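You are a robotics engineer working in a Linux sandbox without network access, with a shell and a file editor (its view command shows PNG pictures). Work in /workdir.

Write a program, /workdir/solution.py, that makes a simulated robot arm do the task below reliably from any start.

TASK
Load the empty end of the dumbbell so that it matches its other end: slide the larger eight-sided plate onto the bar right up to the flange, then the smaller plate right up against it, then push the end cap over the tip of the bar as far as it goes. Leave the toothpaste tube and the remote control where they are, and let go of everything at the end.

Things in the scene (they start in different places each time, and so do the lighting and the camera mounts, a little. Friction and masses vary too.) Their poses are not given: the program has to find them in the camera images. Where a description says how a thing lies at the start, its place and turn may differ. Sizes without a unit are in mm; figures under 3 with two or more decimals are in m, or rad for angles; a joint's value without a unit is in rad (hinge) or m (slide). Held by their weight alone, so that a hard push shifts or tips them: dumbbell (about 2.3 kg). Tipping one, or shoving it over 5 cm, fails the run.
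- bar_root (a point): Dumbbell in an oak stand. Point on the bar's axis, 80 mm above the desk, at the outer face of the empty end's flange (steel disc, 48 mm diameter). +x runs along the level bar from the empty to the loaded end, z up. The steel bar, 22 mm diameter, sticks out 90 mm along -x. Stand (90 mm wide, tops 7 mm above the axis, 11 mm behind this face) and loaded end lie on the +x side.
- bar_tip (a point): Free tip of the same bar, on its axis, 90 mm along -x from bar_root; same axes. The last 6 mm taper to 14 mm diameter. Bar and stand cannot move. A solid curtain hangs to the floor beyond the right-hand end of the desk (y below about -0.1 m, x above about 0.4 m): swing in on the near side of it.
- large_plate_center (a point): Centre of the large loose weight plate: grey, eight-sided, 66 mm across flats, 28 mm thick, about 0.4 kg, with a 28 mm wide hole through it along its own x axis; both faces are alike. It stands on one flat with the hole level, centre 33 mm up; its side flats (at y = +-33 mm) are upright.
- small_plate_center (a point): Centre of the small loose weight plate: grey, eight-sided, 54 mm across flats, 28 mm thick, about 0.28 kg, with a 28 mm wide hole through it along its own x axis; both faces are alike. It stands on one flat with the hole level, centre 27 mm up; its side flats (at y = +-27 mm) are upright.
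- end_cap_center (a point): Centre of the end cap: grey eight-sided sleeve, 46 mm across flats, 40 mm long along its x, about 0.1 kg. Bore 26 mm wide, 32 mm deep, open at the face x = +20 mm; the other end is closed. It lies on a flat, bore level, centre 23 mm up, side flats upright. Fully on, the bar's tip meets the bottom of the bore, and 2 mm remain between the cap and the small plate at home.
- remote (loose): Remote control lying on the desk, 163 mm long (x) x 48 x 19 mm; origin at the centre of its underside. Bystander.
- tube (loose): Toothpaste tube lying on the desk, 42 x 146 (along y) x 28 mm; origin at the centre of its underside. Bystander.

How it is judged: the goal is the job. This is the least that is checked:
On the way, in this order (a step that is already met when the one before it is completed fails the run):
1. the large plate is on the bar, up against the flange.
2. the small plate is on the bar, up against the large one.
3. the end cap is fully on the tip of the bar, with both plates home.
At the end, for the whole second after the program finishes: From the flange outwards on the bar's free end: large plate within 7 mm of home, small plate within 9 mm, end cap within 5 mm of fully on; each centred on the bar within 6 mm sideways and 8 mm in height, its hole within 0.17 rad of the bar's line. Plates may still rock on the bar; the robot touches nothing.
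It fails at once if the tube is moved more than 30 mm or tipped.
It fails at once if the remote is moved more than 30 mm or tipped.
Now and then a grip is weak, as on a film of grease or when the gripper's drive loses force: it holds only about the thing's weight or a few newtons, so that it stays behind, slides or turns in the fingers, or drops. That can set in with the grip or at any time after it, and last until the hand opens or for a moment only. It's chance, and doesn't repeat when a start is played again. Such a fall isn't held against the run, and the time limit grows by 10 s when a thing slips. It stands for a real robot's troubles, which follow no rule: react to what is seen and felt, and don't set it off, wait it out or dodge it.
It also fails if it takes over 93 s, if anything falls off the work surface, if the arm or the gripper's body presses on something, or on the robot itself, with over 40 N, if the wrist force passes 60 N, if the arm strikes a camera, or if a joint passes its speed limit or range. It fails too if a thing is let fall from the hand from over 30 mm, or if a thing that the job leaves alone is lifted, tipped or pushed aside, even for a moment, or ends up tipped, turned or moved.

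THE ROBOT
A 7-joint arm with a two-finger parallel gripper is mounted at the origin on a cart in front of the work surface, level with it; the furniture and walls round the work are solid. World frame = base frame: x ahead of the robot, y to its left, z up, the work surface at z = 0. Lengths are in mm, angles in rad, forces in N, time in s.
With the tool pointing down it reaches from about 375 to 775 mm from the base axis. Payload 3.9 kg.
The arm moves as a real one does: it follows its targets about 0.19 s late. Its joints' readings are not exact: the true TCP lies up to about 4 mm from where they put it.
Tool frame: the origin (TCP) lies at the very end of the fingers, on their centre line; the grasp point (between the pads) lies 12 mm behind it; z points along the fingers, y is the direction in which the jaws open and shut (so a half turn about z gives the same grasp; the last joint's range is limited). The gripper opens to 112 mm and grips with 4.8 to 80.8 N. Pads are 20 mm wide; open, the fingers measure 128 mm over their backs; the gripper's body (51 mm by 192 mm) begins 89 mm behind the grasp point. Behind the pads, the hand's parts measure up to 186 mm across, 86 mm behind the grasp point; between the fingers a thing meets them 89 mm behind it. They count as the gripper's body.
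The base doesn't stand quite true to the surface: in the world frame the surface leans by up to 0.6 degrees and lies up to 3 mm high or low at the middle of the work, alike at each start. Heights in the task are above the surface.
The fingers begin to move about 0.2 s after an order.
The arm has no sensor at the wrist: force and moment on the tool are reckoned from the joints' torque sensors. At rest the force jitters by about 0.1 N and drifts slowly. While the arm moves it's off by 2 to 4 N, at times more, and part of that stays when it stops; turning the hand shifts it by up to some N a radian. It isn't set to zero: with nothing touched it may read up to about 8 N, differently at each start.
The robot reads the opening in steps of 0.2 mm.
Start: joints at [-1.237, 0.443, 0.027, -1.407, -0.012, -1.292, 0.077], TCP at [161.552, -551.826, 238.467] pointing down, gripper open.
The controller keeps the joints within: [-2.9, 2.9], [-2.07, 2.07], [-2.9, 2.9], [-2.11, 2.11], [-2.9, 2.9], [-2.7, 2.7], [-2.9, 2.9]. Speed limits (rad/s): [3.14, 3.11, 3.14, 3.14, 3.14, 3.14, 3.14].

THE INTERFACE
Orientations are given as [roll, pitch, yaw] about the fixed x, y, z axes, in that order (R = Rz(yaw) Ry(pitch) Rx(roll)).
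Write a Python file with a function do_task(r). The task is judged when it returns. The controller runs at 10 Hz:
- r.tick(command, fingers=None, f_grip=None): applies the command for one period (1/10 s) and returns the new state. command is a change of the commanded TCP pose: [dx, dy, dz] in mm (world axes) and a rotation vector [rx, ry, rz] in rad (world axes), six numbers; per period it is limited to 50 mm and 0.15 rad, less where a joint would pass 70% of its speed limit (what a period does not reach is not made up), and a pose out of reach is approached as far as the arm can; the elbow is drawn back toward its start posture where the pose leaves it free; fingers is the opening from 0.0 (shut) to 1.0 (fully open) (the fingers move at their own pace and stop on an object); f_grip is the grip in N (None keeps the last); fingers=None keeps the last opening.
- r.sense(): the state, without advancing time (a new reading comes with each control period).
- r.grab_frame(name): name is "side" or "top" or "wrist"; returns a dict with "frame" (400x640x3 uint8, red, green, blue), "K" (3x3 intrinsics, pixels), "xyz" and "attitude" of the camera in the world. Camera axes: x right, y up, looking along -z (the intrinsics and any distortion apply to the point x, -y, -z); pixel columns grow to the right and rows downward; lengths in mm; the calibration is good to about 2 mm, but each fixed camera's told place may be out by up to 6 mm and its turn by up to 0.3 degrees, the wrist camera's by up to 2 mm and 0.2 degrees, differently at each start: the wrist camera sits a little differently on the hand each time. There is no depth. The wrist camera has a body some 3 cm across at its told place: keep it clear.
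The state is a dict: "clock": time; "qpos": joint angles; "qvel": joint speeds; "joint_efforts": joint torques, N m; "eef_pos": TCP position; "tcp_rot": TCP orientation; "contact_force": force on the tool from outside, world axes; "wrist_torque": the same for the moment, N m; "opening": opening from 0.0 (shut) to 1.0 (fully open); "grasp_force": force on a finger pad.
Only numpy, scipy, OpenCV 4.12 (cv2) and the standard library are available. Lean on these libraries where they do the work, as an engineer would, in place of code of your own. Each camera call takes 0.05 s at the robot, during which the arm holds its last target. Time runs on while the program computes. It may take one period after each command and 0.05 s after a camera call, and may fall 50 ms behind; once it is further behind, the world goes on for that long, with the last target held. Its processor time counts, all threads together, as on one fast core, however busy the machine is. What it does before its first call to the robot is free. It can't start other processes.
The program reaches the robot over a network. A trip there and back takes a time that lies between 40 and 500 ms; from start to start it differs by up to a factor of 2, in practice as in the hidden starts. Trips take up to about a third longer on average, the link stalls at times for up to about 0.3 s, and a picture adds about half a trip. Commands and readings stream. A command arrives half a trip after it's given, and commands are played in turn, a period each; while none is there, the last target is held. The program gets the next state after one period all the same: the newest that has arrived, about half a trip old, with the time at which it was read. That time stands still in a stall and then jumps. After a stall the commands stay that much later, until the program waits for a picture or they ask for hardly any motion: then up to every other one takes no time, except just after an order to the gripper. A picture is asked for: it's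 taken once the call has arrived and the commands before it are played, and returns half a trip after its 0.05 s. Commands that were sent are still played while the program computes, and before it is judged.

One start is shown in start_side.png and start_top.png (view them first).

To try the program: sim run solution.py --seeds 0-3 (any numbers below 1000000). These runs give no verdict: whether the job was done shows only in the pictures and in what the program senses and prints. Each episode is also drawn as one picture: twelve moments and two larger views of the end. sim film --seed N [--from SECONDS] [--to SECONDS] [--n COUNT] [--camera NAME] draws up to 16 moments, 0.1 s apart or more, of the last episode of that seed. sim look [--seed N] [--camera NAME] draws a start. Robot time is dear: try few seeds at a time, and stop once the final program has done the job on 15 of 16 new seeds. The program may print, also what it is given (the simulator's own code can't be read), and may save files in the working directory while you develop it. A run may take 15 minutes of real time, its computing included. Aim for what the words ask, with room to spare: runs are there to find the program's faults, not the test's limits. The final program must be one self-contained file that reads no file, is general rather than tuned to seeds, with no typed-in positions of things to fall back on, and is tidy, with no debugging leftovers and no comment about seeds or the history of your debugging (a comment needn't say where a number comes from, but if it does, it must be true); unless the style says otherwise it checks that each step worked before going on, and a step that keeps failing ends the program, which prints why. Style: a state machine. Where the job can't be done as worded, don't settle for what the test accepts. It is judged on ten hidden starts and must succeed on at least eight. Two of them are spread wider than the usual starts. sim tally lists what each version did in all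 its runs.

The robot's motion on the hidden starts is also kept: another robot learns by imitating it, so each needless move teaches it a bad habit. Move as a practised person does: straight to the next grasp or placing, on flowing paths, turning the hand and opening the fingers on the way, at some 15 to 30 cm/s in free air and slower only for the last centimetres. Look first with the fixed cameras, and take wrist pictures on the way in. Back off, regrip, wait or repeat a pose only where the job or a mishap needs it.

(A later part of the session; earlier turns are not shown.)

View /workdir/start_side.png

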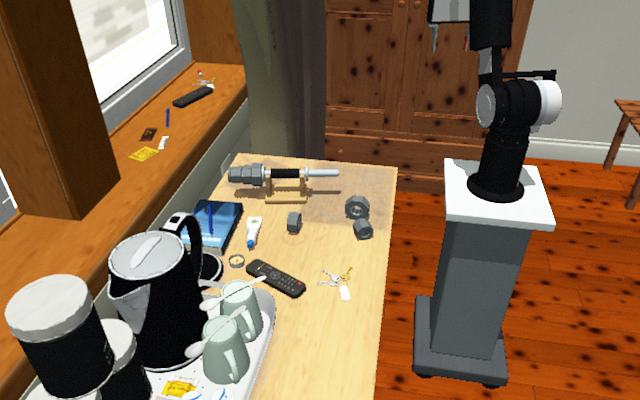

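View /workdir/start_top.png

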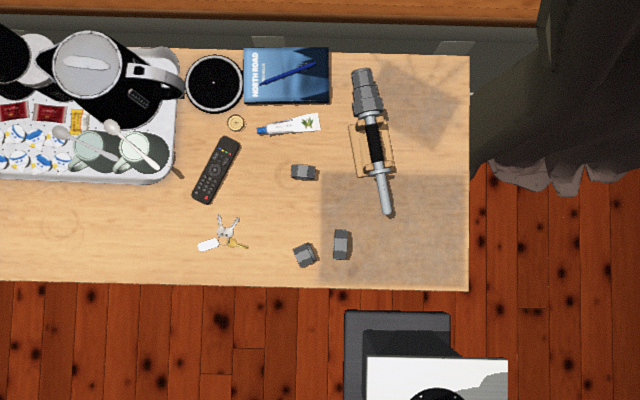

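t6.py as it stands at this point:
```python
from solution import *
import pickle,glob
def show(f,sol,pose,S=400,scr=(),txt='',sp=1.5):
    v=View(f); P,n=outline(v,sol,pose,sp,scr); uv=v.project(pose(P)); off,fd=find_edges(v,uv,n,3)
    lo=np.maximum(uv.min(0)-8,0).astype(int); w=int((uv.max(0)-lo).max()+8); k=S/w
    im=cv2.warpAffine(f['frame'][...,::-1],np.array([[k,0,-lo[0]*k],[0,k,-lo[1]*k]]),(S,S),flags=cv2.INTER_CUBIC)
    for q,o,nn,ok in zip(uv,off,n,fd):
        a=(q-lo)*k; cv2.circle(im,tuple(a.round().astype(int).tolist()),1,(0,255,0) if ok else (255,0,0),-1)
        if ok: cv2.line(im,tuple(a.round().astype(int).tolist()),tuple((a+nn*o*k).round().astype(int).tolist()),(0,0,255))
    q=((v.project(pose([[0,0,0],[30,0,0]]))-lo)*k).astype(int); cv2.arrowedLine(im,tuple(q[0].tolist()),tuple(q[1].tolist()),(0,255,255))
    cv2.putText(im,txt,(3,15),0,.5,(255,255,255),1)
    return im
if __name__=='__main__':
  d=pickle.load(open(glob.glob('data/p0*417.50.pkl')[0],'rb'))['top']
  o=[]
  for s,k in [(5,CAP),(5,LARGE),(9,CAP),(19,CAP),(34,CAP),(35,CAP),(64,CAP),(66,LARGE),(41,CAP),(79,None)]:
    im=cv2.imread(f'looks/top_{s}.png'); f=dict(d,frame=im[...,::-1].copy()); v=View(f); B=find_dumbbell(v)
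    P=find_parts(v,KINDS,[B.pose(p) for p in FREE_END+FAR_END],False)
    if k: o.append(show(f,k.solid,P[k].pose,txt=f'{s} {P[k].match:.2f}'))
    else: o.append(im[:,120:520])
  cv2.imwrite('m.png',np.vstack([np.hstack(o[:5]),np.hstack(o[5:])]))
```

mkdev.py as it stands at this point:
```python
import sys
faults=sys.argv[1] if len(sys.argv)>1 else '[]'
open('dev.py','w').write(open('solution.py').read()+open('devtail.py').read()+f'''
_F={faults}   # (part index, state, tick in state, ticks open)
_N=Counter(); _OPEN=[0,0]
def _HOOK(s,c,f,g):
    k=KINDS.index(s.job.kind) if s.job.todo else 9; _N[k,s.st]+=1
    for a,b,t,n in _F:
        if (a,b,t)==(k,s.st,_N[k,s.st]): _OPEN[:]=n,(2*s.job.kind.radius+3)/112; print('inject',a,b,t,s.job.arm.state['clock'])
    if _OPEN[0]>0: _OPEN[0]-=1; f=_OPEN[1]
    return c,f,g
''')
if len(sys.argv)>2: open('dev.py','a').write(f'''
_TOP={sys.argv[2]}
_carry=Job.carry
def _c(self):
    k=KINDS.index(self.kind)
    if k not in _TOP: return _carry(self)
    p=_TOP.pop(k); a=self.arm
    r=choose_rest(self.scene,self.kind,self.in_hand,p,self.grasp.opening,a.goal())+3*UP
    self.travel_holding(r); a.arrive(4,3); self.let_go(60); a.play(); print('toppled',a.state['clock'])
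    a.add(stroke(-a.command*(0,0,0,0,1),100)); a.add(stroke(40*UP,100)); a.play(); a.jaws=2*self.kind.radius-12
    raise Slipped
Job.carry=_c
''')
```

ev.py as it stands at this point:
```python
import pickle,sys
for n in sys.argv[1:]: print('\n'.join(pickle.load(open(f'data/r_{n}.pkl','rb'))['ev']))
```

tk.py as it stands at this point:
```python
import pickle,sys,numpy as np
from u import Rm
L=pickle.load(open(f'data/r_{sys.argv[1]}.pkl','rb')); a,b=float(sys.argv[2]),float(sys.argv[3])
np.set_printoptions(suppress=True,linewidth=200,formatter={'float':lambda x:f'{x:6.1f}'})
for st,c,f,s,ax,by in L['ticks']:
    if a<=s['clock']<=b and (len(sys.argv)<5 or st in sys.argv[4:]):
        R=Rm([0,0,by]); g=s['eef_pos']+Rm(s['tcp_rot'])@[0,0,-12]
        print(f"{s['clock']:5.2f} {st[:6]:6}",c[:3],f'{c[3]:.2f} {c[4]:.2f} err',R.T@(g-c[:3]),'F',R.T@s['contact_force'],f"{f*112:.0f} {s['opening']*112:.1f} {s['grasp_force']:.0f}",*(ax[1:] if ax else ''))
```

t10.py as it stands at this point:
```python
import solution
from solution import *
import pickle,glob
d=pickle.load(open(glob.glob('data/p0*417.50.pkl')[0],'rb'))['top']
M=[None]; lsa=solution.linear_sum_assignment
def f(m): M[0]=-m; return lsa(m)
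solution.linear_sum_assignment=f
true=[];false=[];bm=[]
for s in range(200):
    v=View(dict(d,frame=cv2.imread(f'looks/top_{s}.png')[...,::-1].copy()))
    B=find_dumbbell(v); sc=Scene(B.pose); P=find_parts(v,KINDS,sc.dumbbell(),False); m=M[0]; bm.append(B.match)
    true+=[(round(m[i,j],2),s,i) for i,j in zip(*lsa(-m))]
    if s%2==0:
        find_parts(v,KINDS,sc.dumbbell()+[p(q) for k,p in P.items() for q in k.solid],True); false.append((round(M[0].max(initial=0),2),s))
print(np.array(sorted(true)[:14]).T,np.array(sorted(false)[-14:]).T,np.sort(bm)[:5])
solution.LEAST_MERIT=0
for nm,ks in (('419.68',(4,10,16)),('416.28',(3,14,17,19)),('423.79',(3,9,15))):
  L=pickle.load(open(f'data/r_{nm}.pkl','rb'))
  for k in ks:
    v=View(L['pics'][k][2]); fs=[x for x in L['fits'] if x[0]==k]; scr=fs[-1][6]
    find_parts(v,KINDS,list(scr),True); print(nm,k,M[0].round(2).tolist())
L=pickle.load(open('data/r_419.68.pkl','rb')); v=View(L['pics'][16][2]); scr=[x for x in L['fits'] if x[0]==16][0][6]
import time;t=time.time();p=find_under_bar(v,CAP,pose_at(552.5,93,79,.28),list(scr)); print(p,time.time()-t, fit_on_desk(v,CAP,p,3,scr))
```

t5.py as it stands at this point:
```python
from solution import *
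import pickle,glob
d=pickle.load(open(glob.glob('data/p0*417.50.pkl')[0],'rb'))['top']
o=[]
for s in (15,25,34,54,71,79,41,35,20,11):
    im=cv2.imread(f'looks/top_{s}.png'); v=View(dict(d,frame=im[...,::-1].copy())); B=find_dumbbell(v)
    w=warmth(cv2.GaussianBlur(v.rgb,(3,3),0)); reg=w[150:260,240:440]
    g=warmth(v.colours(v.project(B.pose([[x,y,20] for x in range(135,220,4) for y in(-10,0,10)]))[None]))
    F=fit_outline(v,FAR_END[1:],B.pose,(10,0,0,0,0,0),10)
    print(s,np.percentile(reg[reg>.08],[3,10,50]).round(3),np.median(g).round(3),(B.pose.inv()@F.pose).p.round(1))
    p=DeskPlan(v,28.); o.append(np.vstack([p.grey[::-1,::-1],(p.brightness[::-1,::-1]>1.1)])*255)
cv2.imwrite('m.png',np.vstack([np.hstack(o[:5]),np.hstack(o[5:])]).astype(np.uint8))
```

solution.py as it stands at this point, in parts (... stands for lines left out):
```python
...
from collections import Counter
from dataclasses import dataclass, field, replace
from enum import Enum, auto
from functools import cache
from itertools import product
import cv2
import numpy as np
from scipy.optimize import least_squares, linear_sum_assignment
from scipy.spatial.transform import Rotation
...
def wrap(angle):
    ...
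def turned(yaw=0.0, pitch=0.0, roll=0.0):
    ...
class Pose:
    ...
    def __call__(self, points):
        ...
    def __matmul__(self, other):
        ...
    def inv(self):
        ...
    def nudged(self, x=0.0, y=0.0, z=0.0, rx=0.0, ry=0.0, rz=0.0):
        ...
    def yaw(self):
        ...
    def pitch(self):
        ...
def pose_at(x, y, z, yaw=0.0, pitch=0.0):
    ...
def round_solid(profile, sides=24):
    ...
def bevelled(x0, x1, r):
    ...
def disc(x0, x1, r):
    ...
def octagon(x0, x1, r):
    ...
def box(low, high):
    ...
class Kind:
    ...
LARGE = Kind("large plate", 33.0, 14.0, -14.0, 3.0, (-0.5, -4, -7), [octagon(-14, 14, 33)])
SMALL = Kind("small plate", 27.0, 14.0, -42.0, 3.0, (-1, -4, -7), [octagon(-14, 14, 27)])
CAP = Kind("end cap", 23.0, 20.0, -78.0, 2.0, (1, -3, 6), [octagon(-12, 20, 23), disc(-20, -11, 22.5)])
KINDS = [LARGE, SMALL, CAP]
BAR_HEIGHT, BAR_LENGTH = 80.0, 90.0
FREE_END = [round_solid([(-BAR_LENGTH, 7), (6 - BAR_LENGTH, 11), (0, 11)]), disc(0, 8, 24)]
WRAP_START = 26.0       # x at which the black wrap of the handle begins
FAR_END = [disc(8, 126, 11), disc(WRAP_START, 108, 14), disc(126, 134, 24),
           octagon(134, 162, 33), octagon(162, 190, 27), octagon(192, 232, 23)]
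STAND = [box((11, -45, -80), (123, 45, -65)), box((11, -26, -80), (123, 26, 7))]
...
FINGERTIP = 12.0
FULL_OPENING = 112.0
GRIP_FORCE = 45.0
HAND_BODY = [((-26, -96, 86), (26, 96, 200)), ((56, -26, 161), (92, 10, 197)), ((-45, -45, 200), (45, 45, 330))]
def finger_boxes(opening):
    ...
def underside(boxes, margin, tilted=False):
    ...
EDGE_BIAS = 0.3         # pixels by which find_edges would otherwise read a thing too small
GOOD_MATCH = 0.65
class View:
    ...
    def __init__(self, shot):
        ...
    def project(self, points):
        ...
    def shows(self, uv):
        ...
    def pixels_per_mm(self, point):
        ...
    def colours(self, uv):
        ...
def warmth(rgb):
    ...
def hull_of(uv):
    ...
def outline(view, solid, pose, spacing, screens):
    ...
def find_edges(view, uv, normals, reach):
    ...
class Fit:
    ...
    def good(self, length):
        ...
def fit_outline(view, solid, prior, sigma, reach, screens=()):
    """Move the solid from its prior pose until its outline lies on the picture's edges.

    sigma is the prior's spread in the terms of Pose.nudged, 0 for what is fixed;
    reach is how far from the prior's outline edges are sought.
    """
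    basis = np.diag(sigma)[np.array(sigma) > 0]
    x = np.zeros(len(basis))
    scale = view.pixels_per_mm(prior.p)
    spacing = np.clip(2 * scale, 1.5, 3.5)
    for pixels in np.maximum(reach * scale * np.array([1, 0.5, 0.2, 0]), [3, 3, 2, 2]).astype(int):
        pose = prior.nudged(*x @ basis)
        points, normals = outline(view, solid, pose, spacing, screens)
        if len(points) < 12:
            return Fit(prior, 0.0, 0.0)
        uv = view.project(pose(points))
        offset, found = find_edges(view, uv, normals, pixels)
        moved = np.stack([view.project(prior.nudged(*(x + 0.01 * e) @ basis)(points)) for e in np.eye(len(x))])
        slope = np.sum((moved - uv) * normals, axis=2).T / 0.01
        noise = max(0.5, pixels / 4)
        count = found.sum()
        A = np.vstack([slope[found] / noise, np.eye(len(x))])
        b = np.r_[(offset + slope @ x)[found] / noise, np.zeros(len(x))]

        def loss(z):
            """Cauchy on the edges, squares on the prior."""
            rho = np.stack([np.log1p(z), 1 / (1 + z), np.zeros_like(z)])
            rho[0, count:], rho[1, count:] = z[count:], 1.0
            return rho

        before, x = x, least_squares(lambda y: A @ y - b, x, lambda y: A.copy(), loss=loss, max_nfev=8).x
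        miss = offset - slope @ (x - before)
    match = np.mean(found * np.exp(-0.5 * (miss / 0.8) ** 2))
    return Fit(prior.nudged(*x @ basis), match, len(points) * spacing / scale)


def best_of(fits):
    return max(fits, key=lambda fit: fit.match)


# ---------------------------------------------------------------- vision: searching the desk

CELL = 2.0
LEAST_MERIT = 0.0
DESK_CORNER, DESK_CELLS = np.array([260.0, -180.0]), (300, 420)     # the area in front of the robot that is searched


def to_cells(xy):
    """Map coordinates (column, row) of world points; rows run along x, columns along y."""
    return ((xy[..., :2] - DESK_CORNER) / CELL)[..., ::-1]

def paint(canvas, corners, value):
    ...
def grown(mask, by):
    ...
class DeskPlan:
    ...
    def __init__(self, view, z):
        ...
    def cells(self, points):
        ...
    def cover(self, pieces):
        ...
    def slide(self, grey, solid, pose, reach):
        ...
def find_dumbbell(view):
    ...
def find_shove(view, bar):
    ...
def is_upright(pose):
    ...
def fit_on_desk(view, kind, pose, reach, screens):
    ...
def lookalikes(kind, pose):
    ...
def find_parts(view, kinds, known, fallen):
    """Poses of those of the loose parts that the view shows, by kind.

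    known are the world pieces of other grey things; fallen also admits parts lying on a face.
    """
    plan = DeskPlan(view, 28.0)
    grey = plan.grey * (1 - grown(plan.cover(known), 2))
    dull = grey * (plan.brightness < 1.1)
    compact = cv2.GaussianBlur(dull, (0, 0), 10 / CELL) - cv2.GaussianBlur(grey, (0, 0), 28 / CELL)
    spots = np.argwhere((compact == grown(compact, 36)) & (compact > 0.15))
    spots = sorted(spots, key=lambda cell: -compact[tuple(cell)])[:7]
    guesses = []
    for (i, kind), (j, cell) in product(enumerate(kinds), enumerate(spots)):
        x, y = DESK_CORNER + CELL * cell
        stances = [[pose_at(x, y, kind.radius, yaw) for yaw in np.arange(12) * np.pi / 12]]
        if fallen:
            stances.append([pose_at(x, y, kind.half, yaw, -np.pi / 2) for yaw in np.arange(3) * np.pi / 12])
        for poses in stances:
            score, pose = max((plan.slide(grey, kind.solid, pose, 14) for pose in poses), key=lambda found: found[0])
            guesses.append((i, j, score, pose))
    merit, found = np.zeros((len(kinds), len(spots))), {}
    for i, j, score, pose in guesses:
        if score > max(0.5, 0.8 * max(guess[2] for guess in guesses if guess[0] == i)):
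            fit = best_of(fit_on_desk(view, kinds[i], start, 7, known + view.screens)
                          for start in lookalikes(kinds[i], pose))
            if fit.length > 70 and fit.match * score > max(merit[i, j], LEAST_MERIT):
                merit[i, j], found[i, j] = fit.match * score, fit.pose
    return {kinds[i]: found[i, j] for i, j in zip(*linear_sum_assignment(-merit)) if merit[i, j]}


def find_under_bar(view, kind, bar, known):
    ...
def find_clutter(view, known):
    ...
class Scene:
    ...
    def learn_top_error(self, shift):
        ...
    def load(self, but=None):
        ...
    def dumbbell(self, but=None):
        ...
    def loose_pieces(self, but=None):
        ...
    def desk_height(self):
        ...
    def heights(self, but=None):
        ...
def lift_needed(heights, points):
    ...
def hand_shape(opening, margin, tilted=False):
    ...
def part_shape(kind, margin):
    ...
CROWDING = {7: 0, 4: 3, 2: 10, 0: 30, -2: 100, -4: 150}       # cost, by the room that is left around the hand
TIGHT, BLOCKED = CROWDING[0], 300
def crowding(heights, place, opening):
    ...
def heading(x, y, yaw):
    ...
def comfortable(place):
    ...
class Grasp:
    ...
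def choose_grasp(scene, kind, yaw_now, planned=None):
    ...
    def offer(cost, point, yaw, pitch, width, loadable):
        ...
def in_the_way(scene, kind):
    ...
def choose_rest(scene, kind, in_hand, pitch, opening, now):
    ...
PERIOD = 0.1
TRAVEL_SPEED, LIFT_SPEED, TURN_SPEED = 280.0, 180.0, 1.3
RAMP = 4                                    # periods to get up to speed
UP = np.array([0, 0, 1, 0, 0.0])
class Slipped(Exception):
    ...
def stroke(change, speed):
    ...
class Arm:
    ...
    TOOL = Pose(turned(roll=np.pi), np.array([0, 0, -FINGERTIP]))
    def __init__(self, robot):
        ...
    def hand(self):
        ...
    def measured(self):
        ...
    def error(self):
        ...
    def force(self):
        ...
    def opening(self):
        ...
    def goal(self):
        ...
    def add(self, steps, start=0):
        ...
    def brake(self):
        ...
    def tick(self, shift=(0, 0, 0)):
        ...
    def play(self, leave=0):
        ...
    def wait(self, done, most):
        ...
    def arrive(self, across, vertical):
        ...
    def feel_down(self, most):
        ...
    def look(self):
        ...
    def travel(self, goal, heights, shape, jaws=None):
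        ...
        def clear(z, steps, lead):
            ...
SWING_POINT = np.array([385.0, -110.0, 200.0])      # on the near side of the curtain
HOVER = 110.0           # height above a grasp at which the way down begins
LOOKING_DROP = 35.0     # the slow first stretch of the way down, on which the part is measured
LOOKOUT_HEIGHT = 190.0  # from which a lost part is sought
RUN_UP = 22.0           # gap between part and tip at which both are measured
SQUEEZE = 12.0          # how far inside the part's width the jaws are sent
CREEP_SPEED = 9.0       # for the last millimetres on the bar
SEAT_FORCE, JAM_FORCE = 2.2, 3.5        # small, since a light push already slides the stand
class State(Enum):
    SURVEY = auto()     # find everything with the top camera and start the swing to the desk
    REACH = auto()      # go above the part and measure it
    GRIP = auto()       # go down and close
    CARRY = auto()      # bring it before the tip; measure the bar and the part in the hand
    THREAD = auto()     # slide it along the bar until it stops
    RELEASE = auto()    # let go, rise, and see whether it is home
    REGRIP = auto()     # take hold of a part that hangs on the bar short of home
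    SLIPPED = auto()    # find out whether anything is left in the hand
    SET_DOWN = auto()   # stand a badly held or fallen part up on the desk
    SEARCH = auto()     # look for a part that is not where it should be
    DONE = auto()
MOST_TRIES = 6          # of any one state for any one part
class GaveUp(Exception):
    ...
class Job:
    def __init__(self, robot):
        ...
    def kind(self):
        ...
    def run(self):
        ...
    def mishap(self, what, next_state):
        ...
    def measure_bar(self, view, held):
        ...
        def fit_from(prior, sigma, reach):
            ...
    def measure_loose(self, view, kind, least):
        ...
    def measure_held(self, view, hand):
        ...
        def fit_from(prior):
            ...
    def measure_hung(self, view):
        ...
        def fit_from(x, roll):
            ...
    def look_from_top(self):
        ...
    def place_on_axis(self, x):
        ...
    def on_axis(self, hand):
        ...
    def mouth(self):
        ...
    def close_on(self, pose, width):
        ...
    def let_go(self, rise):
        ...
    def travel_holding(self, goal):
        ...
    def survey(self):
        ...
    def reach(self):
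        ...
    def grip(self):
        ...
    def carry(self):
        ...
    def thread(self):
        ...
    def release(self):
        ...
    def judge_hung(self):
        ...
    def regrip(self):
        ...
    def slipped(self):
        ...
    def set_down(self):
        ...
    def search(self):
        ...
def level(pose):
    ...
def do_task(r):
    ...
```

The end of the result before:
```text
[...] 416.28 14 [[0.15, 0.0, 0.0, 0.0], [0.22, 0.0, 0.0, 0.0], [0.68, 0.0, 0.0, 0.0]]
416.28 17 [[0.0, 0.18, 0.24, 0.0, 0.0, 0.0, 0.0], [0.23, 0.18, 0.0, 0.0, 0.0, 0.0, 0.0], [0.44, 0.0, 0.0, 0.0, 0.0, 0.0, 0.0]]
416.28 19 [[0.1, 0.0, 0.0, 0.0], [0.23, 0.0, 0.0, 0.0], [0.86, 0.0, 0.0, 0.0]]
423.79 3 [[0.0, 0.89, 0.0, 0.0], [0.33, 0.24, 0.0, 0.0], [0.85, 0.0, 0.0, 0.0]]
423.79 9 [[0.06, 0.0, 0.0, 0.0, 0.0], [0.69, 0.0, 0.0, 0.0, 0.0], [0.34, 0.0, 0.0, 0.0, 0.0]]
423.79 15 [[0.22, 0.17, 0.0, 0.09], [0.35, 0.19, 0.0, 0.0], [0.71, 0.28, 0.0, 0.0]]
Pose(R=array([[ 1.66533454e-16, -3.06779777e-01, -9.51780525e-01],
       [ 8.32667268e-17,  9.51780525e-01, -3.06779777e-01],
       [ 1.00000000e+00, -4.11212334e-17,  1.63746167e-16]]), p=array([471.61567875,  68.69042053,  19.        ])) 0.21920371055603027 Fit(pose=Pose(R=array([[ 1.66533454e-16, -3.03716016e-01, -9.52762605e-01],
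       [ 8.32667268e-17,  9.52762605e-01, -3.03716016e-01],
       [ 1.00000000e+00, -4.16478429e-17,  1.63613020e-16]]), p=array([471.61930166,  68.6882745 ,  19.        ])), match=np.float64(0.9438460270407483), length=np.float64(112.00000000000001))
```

```bash
cd /workdir; python3 - <<'E'
s=open('solution.py').read()
s=s.replace('''    match = np.mean(found * np.exp(-0.5 * (miss / 0.8) ** 2))''','''    tolerance = 0.8 if scale > 0.6 else 1.2         # pixels; the fixed cameras' edges are rougher
    match = np.mean(found * np.exp(-0.5 * (miss / tolerance) ** 2))''')
open('solution.py','w').write(s)
E
sed -i 's/^solution.LEAST_MERIT=0/raise SystemExit/' t10.py; sed -i 's/true+=\[/import pickle as pk; ALL.append({k.name:(p.p[:2].round(),p.yaw) for k,p in P.items()}); true+=[/; s/^true=\[\];/ALL=[];true=[];/; s/^raise SystemExit/pickle.dump(ALL,open("all.pkl","wb")); raise SystemExit/' t10.py
OMP_NUM_THREADS=1 python3 t10.py; cp all.pkl all12.pkl; sed -i 's/else 1.2  /else 0.8  /' solution.py;  OMP_NUM_THREADS=1 python3 t10.py >/dev/null; sed -i 's/else 0.8  /else 1.2  /' solution.py; python3 -c "
import pickle,numpy as np
a,b=[pickle.load(open(f,'rb')) for f in('all.pkl','all12.pkl')]
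for s,(x,y) in enumerate(zip(a,b)):
    for k in x:
        if abs(x[k][0]-y[k][0]).max()>4 or (k=='end cap' and np.cos(x[k][1]-y[k][1])<.9): print(s,k,x[k],y[k])"
```

```text
[[  0.5    0.56   0.61   0.63   0.63   0.63   0.63   0.64   0.64   0.64
    0.66   0.66   0.66   0.66]
 [177.   125.    79.    34.    93.   100.   121.    19.    92.   190.
   35.    71.    82.   173.  ]
 [  2.     0.     1.     2.     0.     2.     0.     2.     2.     0.
    2.     2.     2.     2.  ]] [[  0.45   0.45   0.45   0.45   0.45   0.45   0.45   0.46   0.46   0.46
    0.46   0.46   0.47   0.49]
 [  2.    12.    18.    48.    88.    94.   182.    20.    66.    76.
   82.   104.    16.   114.  ]] [0.85098045 0.86120606 0.8617871  0.86806847 0.87120401]
```

```bash
cd /workdir; python3 - <<'E'
s=open('solution.py').read()
s=s.replace("LEAST_MERIT = 0.0\n","").replace("max(merit[i, j], LEAST_MERIT)","max(merit[i, j], 0.52 if fallen else 0.38)")
open('solution.py','w').write(s)
E
cat > t11.py <<'E'
from t6 import *
d=pickle.load(open(glob.glob('data/p0*417.50.pkl')[0],'rb'))['top'];o=[]
for s,k in [(177,CAP),(125,LARGE)]:
    im=cv2.imread(f'looks/top_{s}.png'); f=dict(d,frame=im[...,::-1].copy()); v=View(f); B=find_dumbbell(v)
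    P=find_parts(v,KINDS,[B.pose(p) for p in FREE_END+FAR_END],False); o+=[show(f,k.solid,P[k]),im[:,150:550]]
cv2.imwrite('m.png',np.hstack(o))
E
python3 t11.py; python3 mkdev.py "[(0,'thread',6,4),(2,'thread',7,4)]"; sim run dev.py --seeds 22 | grep -v drawn
```

View /workdir/m.png

```text
seed 22: ran (79.92 s, 0.91 s of it while the program computed)
  peaks (forces smoothed over 0.04 s; joint_speed as a share of its limit): {'wrist_N': 6.43, 'joint_speed': 0.69}
  printed:
    inject 0 thread 6 9.675
    10.5 s, large plate: it slipped in the fingers
    inject 2 thread 7 49.6
    50.4 s, end cap: it slipped in the fingers
    DONE 78.6
    log 419.68
1 run
```

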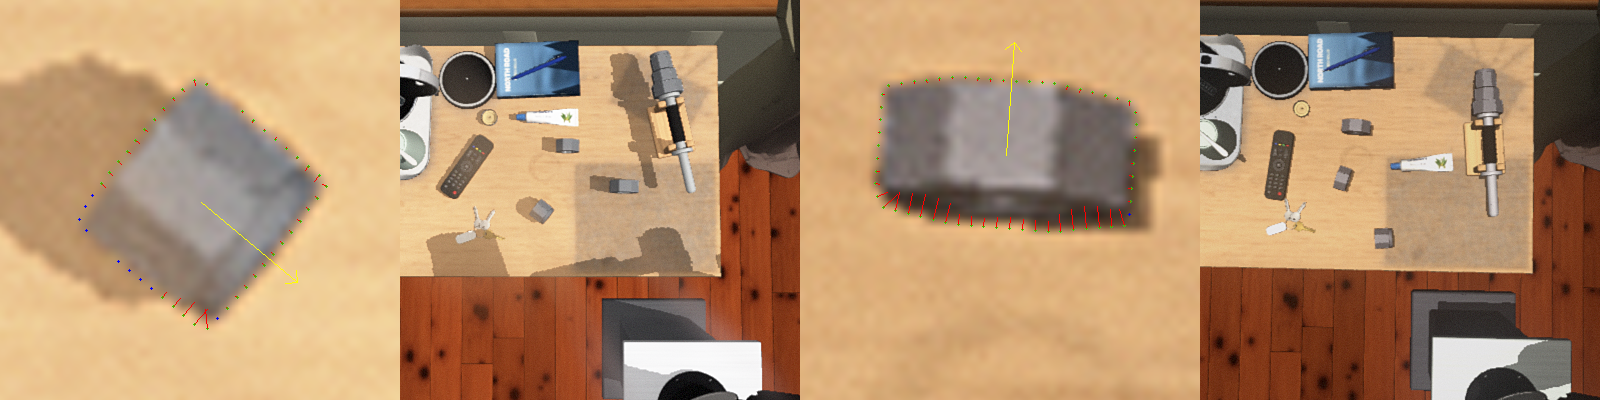

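```bash
cd /workdir; python3 ev.py 419.68 | grep -v -E "in_hand|measure_bar"; python3 tk.py 419.68 13 34 | awk 'NR%3==0' | cut -c1-110
```

```text
0.0 survey large plate
2.3 reach large plate
     measure_loose large plate True [(0.9, 204)] [485.5 364.3  33. ] yaw 0.746 pitch -0.000 roll 0.000
     measure_loose end cap True [(0.93, 199), (0.5, 199), (0.68, 204), (0.48, 202)] [569.4 253.4  23. ] yaw 1.328 pitch -0.000 roll 0.000
     grasp [485.12 363.94  32.     0.75   0.  ] open 84.0 True
5.6 grip large plate
6.9 carry large plate
     measure_held  True [(0.89, 153)] [ 3.3 -0.7  0.7] yaw 0.003 pitch -0.022 roll -0.000
9.1 thread large plate
10.5 slipped large plate
10.7 search large plate
     measure_hung  False [(0.0, 122), (0.0, 122), (0.0, 126), (0.0, 152), (0.0, 154)]  bar [550.5  92.6  78.7]
12.4 reach large plate
     measure_loose large plate True [(0.95, 198)] [428.1  59.5  12.7] yaw 0.139 pitch -1.571 roll 0.000
     grasp [4.2808e+02 5.9470e+01 1.8670e+01 1.4000e-01 0.0000e+00] open 84.0 False
14.2 grip large plate
15.4 set_down large plate
19.4 reach large plate
     measure_loose large plate True [(0.97, 226)] [439.1 179.3  12.7] yaw 0.386 pitch -1.571 roll -0.000
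     measure_loose small plate True [(0.66, 214)] [368.6 283.1  25.7] yaw 0.755 pitch -0.000 roll 0.000
     grasp [439.08 179.34  18.67   1.17   0.79] open 84.0 False
21.3 grip large plate
23.2 set_down large plate
26.6 reach large plate
     measure_loose large plate True [(0.96, 202)] [436.7 216.9  31.7] yaw -1.186 pitch -0.000 roll 0.000
     measure_loose small plate True [(0.95, 188)] [370.1 284.   25.7] yaw 0.760 pitch -0.000 roll 0.000
     measure_loose end cap True [(0.98, 194), (0.37, 190), (0.78, 194), (0.32, 190)] [568.8 255.1  21.7] yaw 1.320 pitch -0.000 roll 0.000
     grasp [436.92 216.42  30.67   1.96   0.  ] open 84.0 True
28.3 grip large plate
29.6 carry large plate
     measure_held  True [(0.9, 145)] [ 0.9 -0.7 -0.2] yaw 0.001 pitch -0.009 roll -0.001
31.8 thread large plate
34.3 release large plate
     measure_hung  True [(0.96, 130)] [-14.4  -1.1  -3.2] yaw -0.001 pitch -0.012 roll -0.053 bar [550.9  93.   78.8]
35.2 reach small plate
     measure_loose small plate True [(0.97, 173)] [370.7 284.   25.8] yaw 0.759 pitch -0.000 roll 0.000
     measure_loose end cap False [(0.98, 115), (0.74, 105), (0.81, 110), (0.66, 100)] [568.8 255.1  21.7] yaw 1.320 pitch -0.000 roll 0.000
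     grasp [369.95 283.29  24.77   0.76   0.  ] open 72.0 True
37.2 grip small plate
38.6 carry small plate
     measure_held  True [(0.92, 139)] [ 1.4 -0.7 -0.7] yaw 0.001 pitch -0.020 roll 0.004
40.2 thread small plate
42.6 release small plate
     measure_hung  True [(0.97, 84)] [-42.7  -1.5  -3.4] yaw 0.005 pitch -0.005 roll -0.079 bar [551.9  93.   78.8]
43.5 reach end cap
     measure_loose end cap True [(0.97, 170), (0.51, 172), (0.78, 170), (0.47, 172)] [568.1 252.8  21.8] yaw 1.323 pitch -0.000 roll 0.000
     grasp [568.3  253.79  20.8    1.32   0.  ] open 64.0 True
45.3 grip end cap
46.9 carry end cap
     measure_held  True [(0.95, 130)] [ 0.1 -0.7 -4.1] yaw 0.000 pitch -0.011 roll 0.002
48.9 thread end cap
50.4 slipped end cap
50.6 search end cap
     measure_hung  False [(0.32, 100), (0.32, 100), (0.32, 104), (0.16, 144), (0.13, 150)]  bar [551.8  92.9  79. ]
52.2 reach end cap
     measure_loose end cap True [(0.91, 100), (0.87, 54)] [470.3  67.7  19. ] yaw 0.316 pitch -1.571 roll -0.000
     grasp [4.7027e+02 6.7690e+01 1.9010e+01 3.2000e-01 0.0000e+00] open 64.0 False
53.6 grip end cap
55.2 set_down end cap
59.8 reach end cap
     measure_loose end cap True [(0.94, 174), (0.74, 166)] [439.1 180.2  19. ] yaw 0.398 pitch -1.571 roll -0.000
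     grasp [439.12 180.16  19.01   1.18   0.79] open 64.0 False
61.3 grip end cap
63.5 set_down end cap
67.0 reach end cap
     measure_loose end cap True [(0.94, 172), (0.46, 174), (0.72, 174), (0.4, 174)] [467.7 271.5  22. ] yaw -1.613 pitch -0.000 roll 0.000
     grasp [467.65 270.49  21.01  -1.61   0.  ] open 64.0 True
71.8 grip end cap
73.5 carry end cap
     measure_held  True [(0.85, 121)] [-2.6 -0.5  2.7] yaw -0.000 pitch 0.024 roll -0.012
75.7 thread end cap
77.5 release end cap
     measure_hung  True [(0.97, 119)] [-79.1  -0.5  -2.3] yaw -0.007 pitch -0.026 roll 0.002 bar [551.7  92.4  78.4]
13.23 reach  [ 443.1   63.0  152.0] 0.16 0.00 err [  51.3   -1.1   31.0] F [   0.2   -2.3   -2.2] 84 82.4 0
13.53 reach  [ 428.6   58.8  126.6] 0.14 0.00 err [  11.7   -2.6   19.8] F [  -0.4   -2.6   -2.6] 84 84.1 0
13.83 reach  [ 428.6   58.8  104.8] 0.14 0.00 err [   2.5   -1.2   21.1] F [  -0.7   -0.6   -2.6] 84 84.1 0
14.25 grip   [ 428.1   59.5   81.7] 0.14 0.00 err [   0.5   -1.3   18.5] F [   0.7   -2.9   -2.4] 84 84.1 0
14.55 grip   [ 428.1   59.5   44.2] 0.14 0.00 err [  -0.0   -0.8   28.9] F [   0.9   -3.7   -2.1] 84 84.1 0
14.85 grip   [ 428.1   59.5   19.2] 0.14 0.00 err [  -0.2    0.9   17.6] F [  -0.2   -3.7   -3.1] 84 84.1 0
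15.15 grip   [ 428.1   59.5   19.4] 0.14 0.00 err [  -0.3   -0.2    1.0] F [   0.6   -2.5   -2.6] 54 84.1 0
15.45 grip   [ 428.1   59.5   21.2] 0.14 0.00 err [  -0.0   -0.3   -1.1] F [   0.5   -2.7   -3.4] 54 65.6 45
15.75 set_do [ 420.6   57.3   21.9] 0.14 0.00 err [   7.4   -0.3   -1.8] F [   2.2   -4.0    0.6] 54 65.6 45
16.05 set_do [ 417.4   56.4   22.8] 0.14 0.00 err [  -0.5   -0.9   -1.2] F [   0.7   -2.9   -7.8] 54 65.6 45
16.35 set_do [ 417.4   56.4   56.8] 0.14 0.00 err [  -1.3   -0.0  -28.5] F [   2.6   -3.0   -9.0] 54 65.6 45
16.65 set_do [ 417.4   56.4  108.1] 0.14 0.00 err [  -2.1    0.9  -39.3] F [   0.0   -4.0   -7.2] 54 65.6 45
16.95 set_do [ 422.4   83.6  126.1] 0.19 0.00 err [ -12.7  -21.9  -12.1] F [  -0.2   -2.2   -6.6] 54 65.6 45
17.25 set_do [ 435.0  152.9  120.2] 0.33 0.00 err [ -22.1  -48.1    8.8] F [  -0.2   -3.4   -6.2] 54 65.6 45
17.55 set_do [ 440.0  180.0   75.1] 0.39 0.00 err [  -8.4  -15.7   35.6] F [  -0.6   -3.2   -5.3] 54 65.6 45
17.85 set_do [ 440.0  180.0   30.0] 0.39 0.00 err [   3.0   -0.2   35.1] F [   0.9   -1.3   -7.4] 54 65.6 45
18.15 set_do [ 440.0  180.0   24.1] 0.39 0.00 err [   1.4   -0.3    5.4] F [   0.5   -2.3   -8.8] 54 65.6 45
18.45 set_do [ 440.0  180.0   22.9] 0.39 0.00 err [   0.6    1.7    2.4] F [   2.1   -2.2   -6.5] 54 65.6 45
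18.75 set_do [ 440.0  180.0   21.7] 0.39 0.00 err [   0.0    0.3    1.3] F [   2.7   -2.3   -7.2] 84 65.6 45
19.05 set_do [ 440.0  180.0   28.9] 0.39 0.00 err [  -0.2   -0.3   -6.3] F [   2.0   -2.2   -3.7] 84 83.6 0
19.35 set_do [ 440.0  180.0   76.1] 0.39 0.00 err [  -3.6   -1.0  -39.1] F [   1.0   -1.5   -4.4] 84 84.1 0
19.65 reach  [ 440.6  181.6  107.4] 0.42 0.03 err [  -2.5   -0.8  -25.4] F [  -0.6   -1.7   -3.4] 84 84.1 0
19.95 reach  [ 445.4  193.7  133.4] 0.65 0.26 err [  -7.7   -6.8  -13.5] F [  -0.2   -4.7   -3.9] 84 84.1 0
20.25 reach  [ 450.8  207.4  133.4] 0.91 0.52 err [  -7.4  -10.2    2.6] F [   0.5   -2.4   -2.4] 84 84.1 0
20.55 reach  [ 455.5  219.6  133.4] 1.15 0.76 err [  -6.6  -10.7    3.0] F [   2.8   -3.3   -4.0] 84 84.1 0
20.85 reach  [ 456.2  221.2  123.6] 1.18 0.79 err [  -1.9   -1.9   10.5] F [   1.0   -3.2   -4.4] 84 84.1 0
21.27 reach  [ 454.9  218.2  101.9] 1.18 0.79 err [   1.6    2.0   15.1] F [   1.8   -2.7   -1.7] 84 84.1 0
21.57 grip   [ 446.0  196.2   98.4] 1.17 0.79 err [  12.2   13.3    2.3] F [   0.6    0.3   -3.6] 84 84.1 0
21.87 grip   [ 439.2  179.7   93.8] 1.17 0.79 err [   7.2    8.8    3.8] F [   1.8   -3.1   -4.8] 84 84.1 0
22.17 grip   [ 439.1  179.3   58.6] 1.17 0.79 err [   2.2    0.7   31.1] F [   0.8   -2.0   -2.6] 84 84.1 0
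22.47 grip   [ 439.1  179.3   23.3] 1.17 0.79 err [   0.4   -0.0   27.0] F [   1.3   -2.3   -4.4] 84 84.1 0
22.77 grip   [ 439.1  179.3   18.8] 1.17 0.79 err [  -1.0   -0.7    3.7] F [   0.9   -2.2   -4.4] 54 84.1 0
23.07 grip   [ 439.1  179.3   21.1] 1.17 0.79 err [  -1.6   -1.0   -0.8] F [   0.9   -1.9   -3.4] 54 69.4 0
23.37 set_do [ 439.1  180.1   30.3] 1.19 0.75 err [  -0.9   -1.1   -9.3] F [  -0.4   -1.9   -6.8] 54 65.8 45
23.67 set_do [ 439.3  185.9   67.6] 1.34 0.45 err [  -1.1   -3.7  -30.7] F [   0.4   -4.0   -7.9] 54 65.8 45
23.97 set_do [ 439.5  192.5   68.7] 1.50 0.11 err [  -0.7   -4.1   -4.0] F [   0.7   -2.5   -6.7] 54 65.8 45
24.27 set_do [ 439.7  199.1   68.7] 1.67 -0.22 err [  -3.8   -2.4   -2.9] F [   1.6   -0.9   -8.0] 54 65.8 45
24.57 set_do [ 439.9  205.6   68.7] 1.83 -0.56 err [  -2.4   -3.9   -1.1] F [   4.1   -0.6   -6.8] 54 65.8 45
24.87 set_do [ 440.0  209.9   44.4] 1.94 -0.78 err [  -2.7   -4.7   19.2] F [  -0.6   -0.7   -5.9] 54 65.8 45
25.17 set_do [ 440.0  210.0   34.3] 1.95 -0.79 err [  -0.7   -1.6    4.5] F [  -0.5   -0.5   -8.3] 54 65.8 45
25.47 set_do [ 440.0  210.0   34.3] 1.95 -0.79 err [   0.8   -2.2    1.5] F [   1.9    1.2   -6.5] 54 65.8 45
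25.77 set_do [ 440.0  210.0   31.9] 1.95 -0.79 err [   0.2   -0.9    2.2] F [   2.7    1.5   -6.4] 84 65.8 45
26.07 set_do [ 440.0  210.0   32.7] 1.95 -0.79 err [  -0.1    0.0    0.4] F [   2.7    1.2   -1.7] 84 80.0 0
26.37 set_do [ 440.0  210.0   69.4] 1.95 -0.79 err [  -2.1    0.8  -32.0] F [   0.5    0.9   -4.1] 84 84.1 0
26.67 reach  [ 440.0  210.0  107.4] 1.95 -0.78 err [   0.2   -0.4  -25.8] F [   0.8    0.3   -2.6] 84 84.1 0
26.97 reach  [ 439.5  211.6  144.1] 1.94 -0.56 err [   0.6   -1.3  -27.7] F [   0.4   -1.9   -5.0] 84 84.1 0
27.27 reach  [ 438.7  213.9  145.5] 1.94 -0.22 err [   0.8   -2.0   -0.9] F [   0.2   -0.5   -2.6] 84 84.1 0
27.57 reach  [ 438.2  215.4  145.1] 1.94 -0.00 err [  -1.3   -0.6    2.1] F [   2.6   -0.8   -3.7] 84 84.1 0
27.87 reach  [ 438.1  215.4  128.0] 1.94 0.00 err [   1.3    2.6   20.3] F [   1.6    0.4   -4.3] 84 84.1 0
28.28 reach  [ 436.9  216.4  106.2] 1.96 0.00 err [   1.0   -1.7   14.7] F [   1.5   -1.0   -2.2] 84 84.1 0
28.58 grip   [ 436.9  216.4   70.6] 1.96 0.00 err [   0.5   -0.7   28.5] F [   1.3   -0.5   -3.1] 84 84.1 0
28.88 grip   [ 436.9  216.4   35.3] 1.96 0.00 err [   0.2   -0.9   26.3] F [   1.1   -0.3   -3.4] 84 84.1 0
29.18 grip   [ 436.9  216.4   30.8] 1.96 0.00 err [  -0.4   -0.8    3.7] F [   0.4   -0.6   -4.2] 54 84.1 0
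29.48 grip   [ 436.9  216.4   33.1] 1.96 0.00 err [  -0.9   -0.7   -1.1] F [   0.0   -2.7   -3.4] 54 69.4 0
29.78 carry  [ 436.9  216.0   39.2] 1.95 0.00 err [  -0.9   -0.1   -6.4] F [   0.6   -1.1   -7.8] 54 65.8 45
30.08 carry  [ 435.6  192.0   85.6] 1.70 0.00 err [   4.2   17.9  -38.6] F [   1.1    1.5   -8.6] 54 65.8 45
30.38 carry  [ 433.6  155.4  132.0] 1.31 0.00 err [   8.6   25.2  -35.6] F [   1.9   -1.0   -7.4] 54 65.8 45
30.68 carry  [ 431.6  118.9  138.0] 0.92 0.00 err [   9.2   25.9   -5.4] F [   0.3   -1.1   -5.2] 54 65.8 45
30.98 carry  [ 429.6   82.3  137.1] 0.54 0.00 err [  12.7   26.9    2.5] F [   3.3   -1.5   -6.4] 54 65.8 45
31.28 carry  [ 428.3   58.4  100.7] 0.28 0.00 err [   9.0   19.4   34.6] F [   0.4   -1.8   -5.3] 54 65.8 45
31.58 carry  [ 428.2   57.9   79.0] 0.28 0.00 err [   3.5    2.5   19.3] F [   1.4   -4.3   -7.5] 54 65.8 45
32.00 thread [ 431.0   59.1   79.0] 0.28 0.00 err [  -2.6   -0.8    1.7] F [  -0.2   -4.2   -8.0] 54 65.8 45 [
32.30 thread [ 445.3   63.6   79.0] 0.28 0.00 err [ -11.9   -0.7   -0.2] F [  -0.1   -4.7   -8.7] 54 65.8 45 [
32.60 thread [ 459.7   67.8   79.0] 0.28 0.00 err [ -11.5    0.3    0.3] F [   0.4   -3.6   -6.2] 54 65.8 45 [
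32.90 thread [ 483.8   74.6   78.7] 0.28 0.00 err [ -19.3   -0.2    0.9] F [  -0.4   -1.7   -6.5] 54 65.8 45 [
33.20 thread [ 509.7   82.1   78.4] 0.28 0.00 err [ -20.5   -0.4    0.8] F [  -0.5   -4.3   -7.1] 54 65.8 45 [
33.50 thread [ 529.9   88.0   78.3] 0.28 0.00 err [ -14.8   -0.5    0.7] F [  -0.4   -2.8   -7.5] 54 65.8 45 [
33.80 thread [ 534.2   89.4   78.4] 0.28 0.00 err [  -3.8   -0.5    0.4] F [   1.0   -1.8   -6.7] 54 65.8 45 [
```

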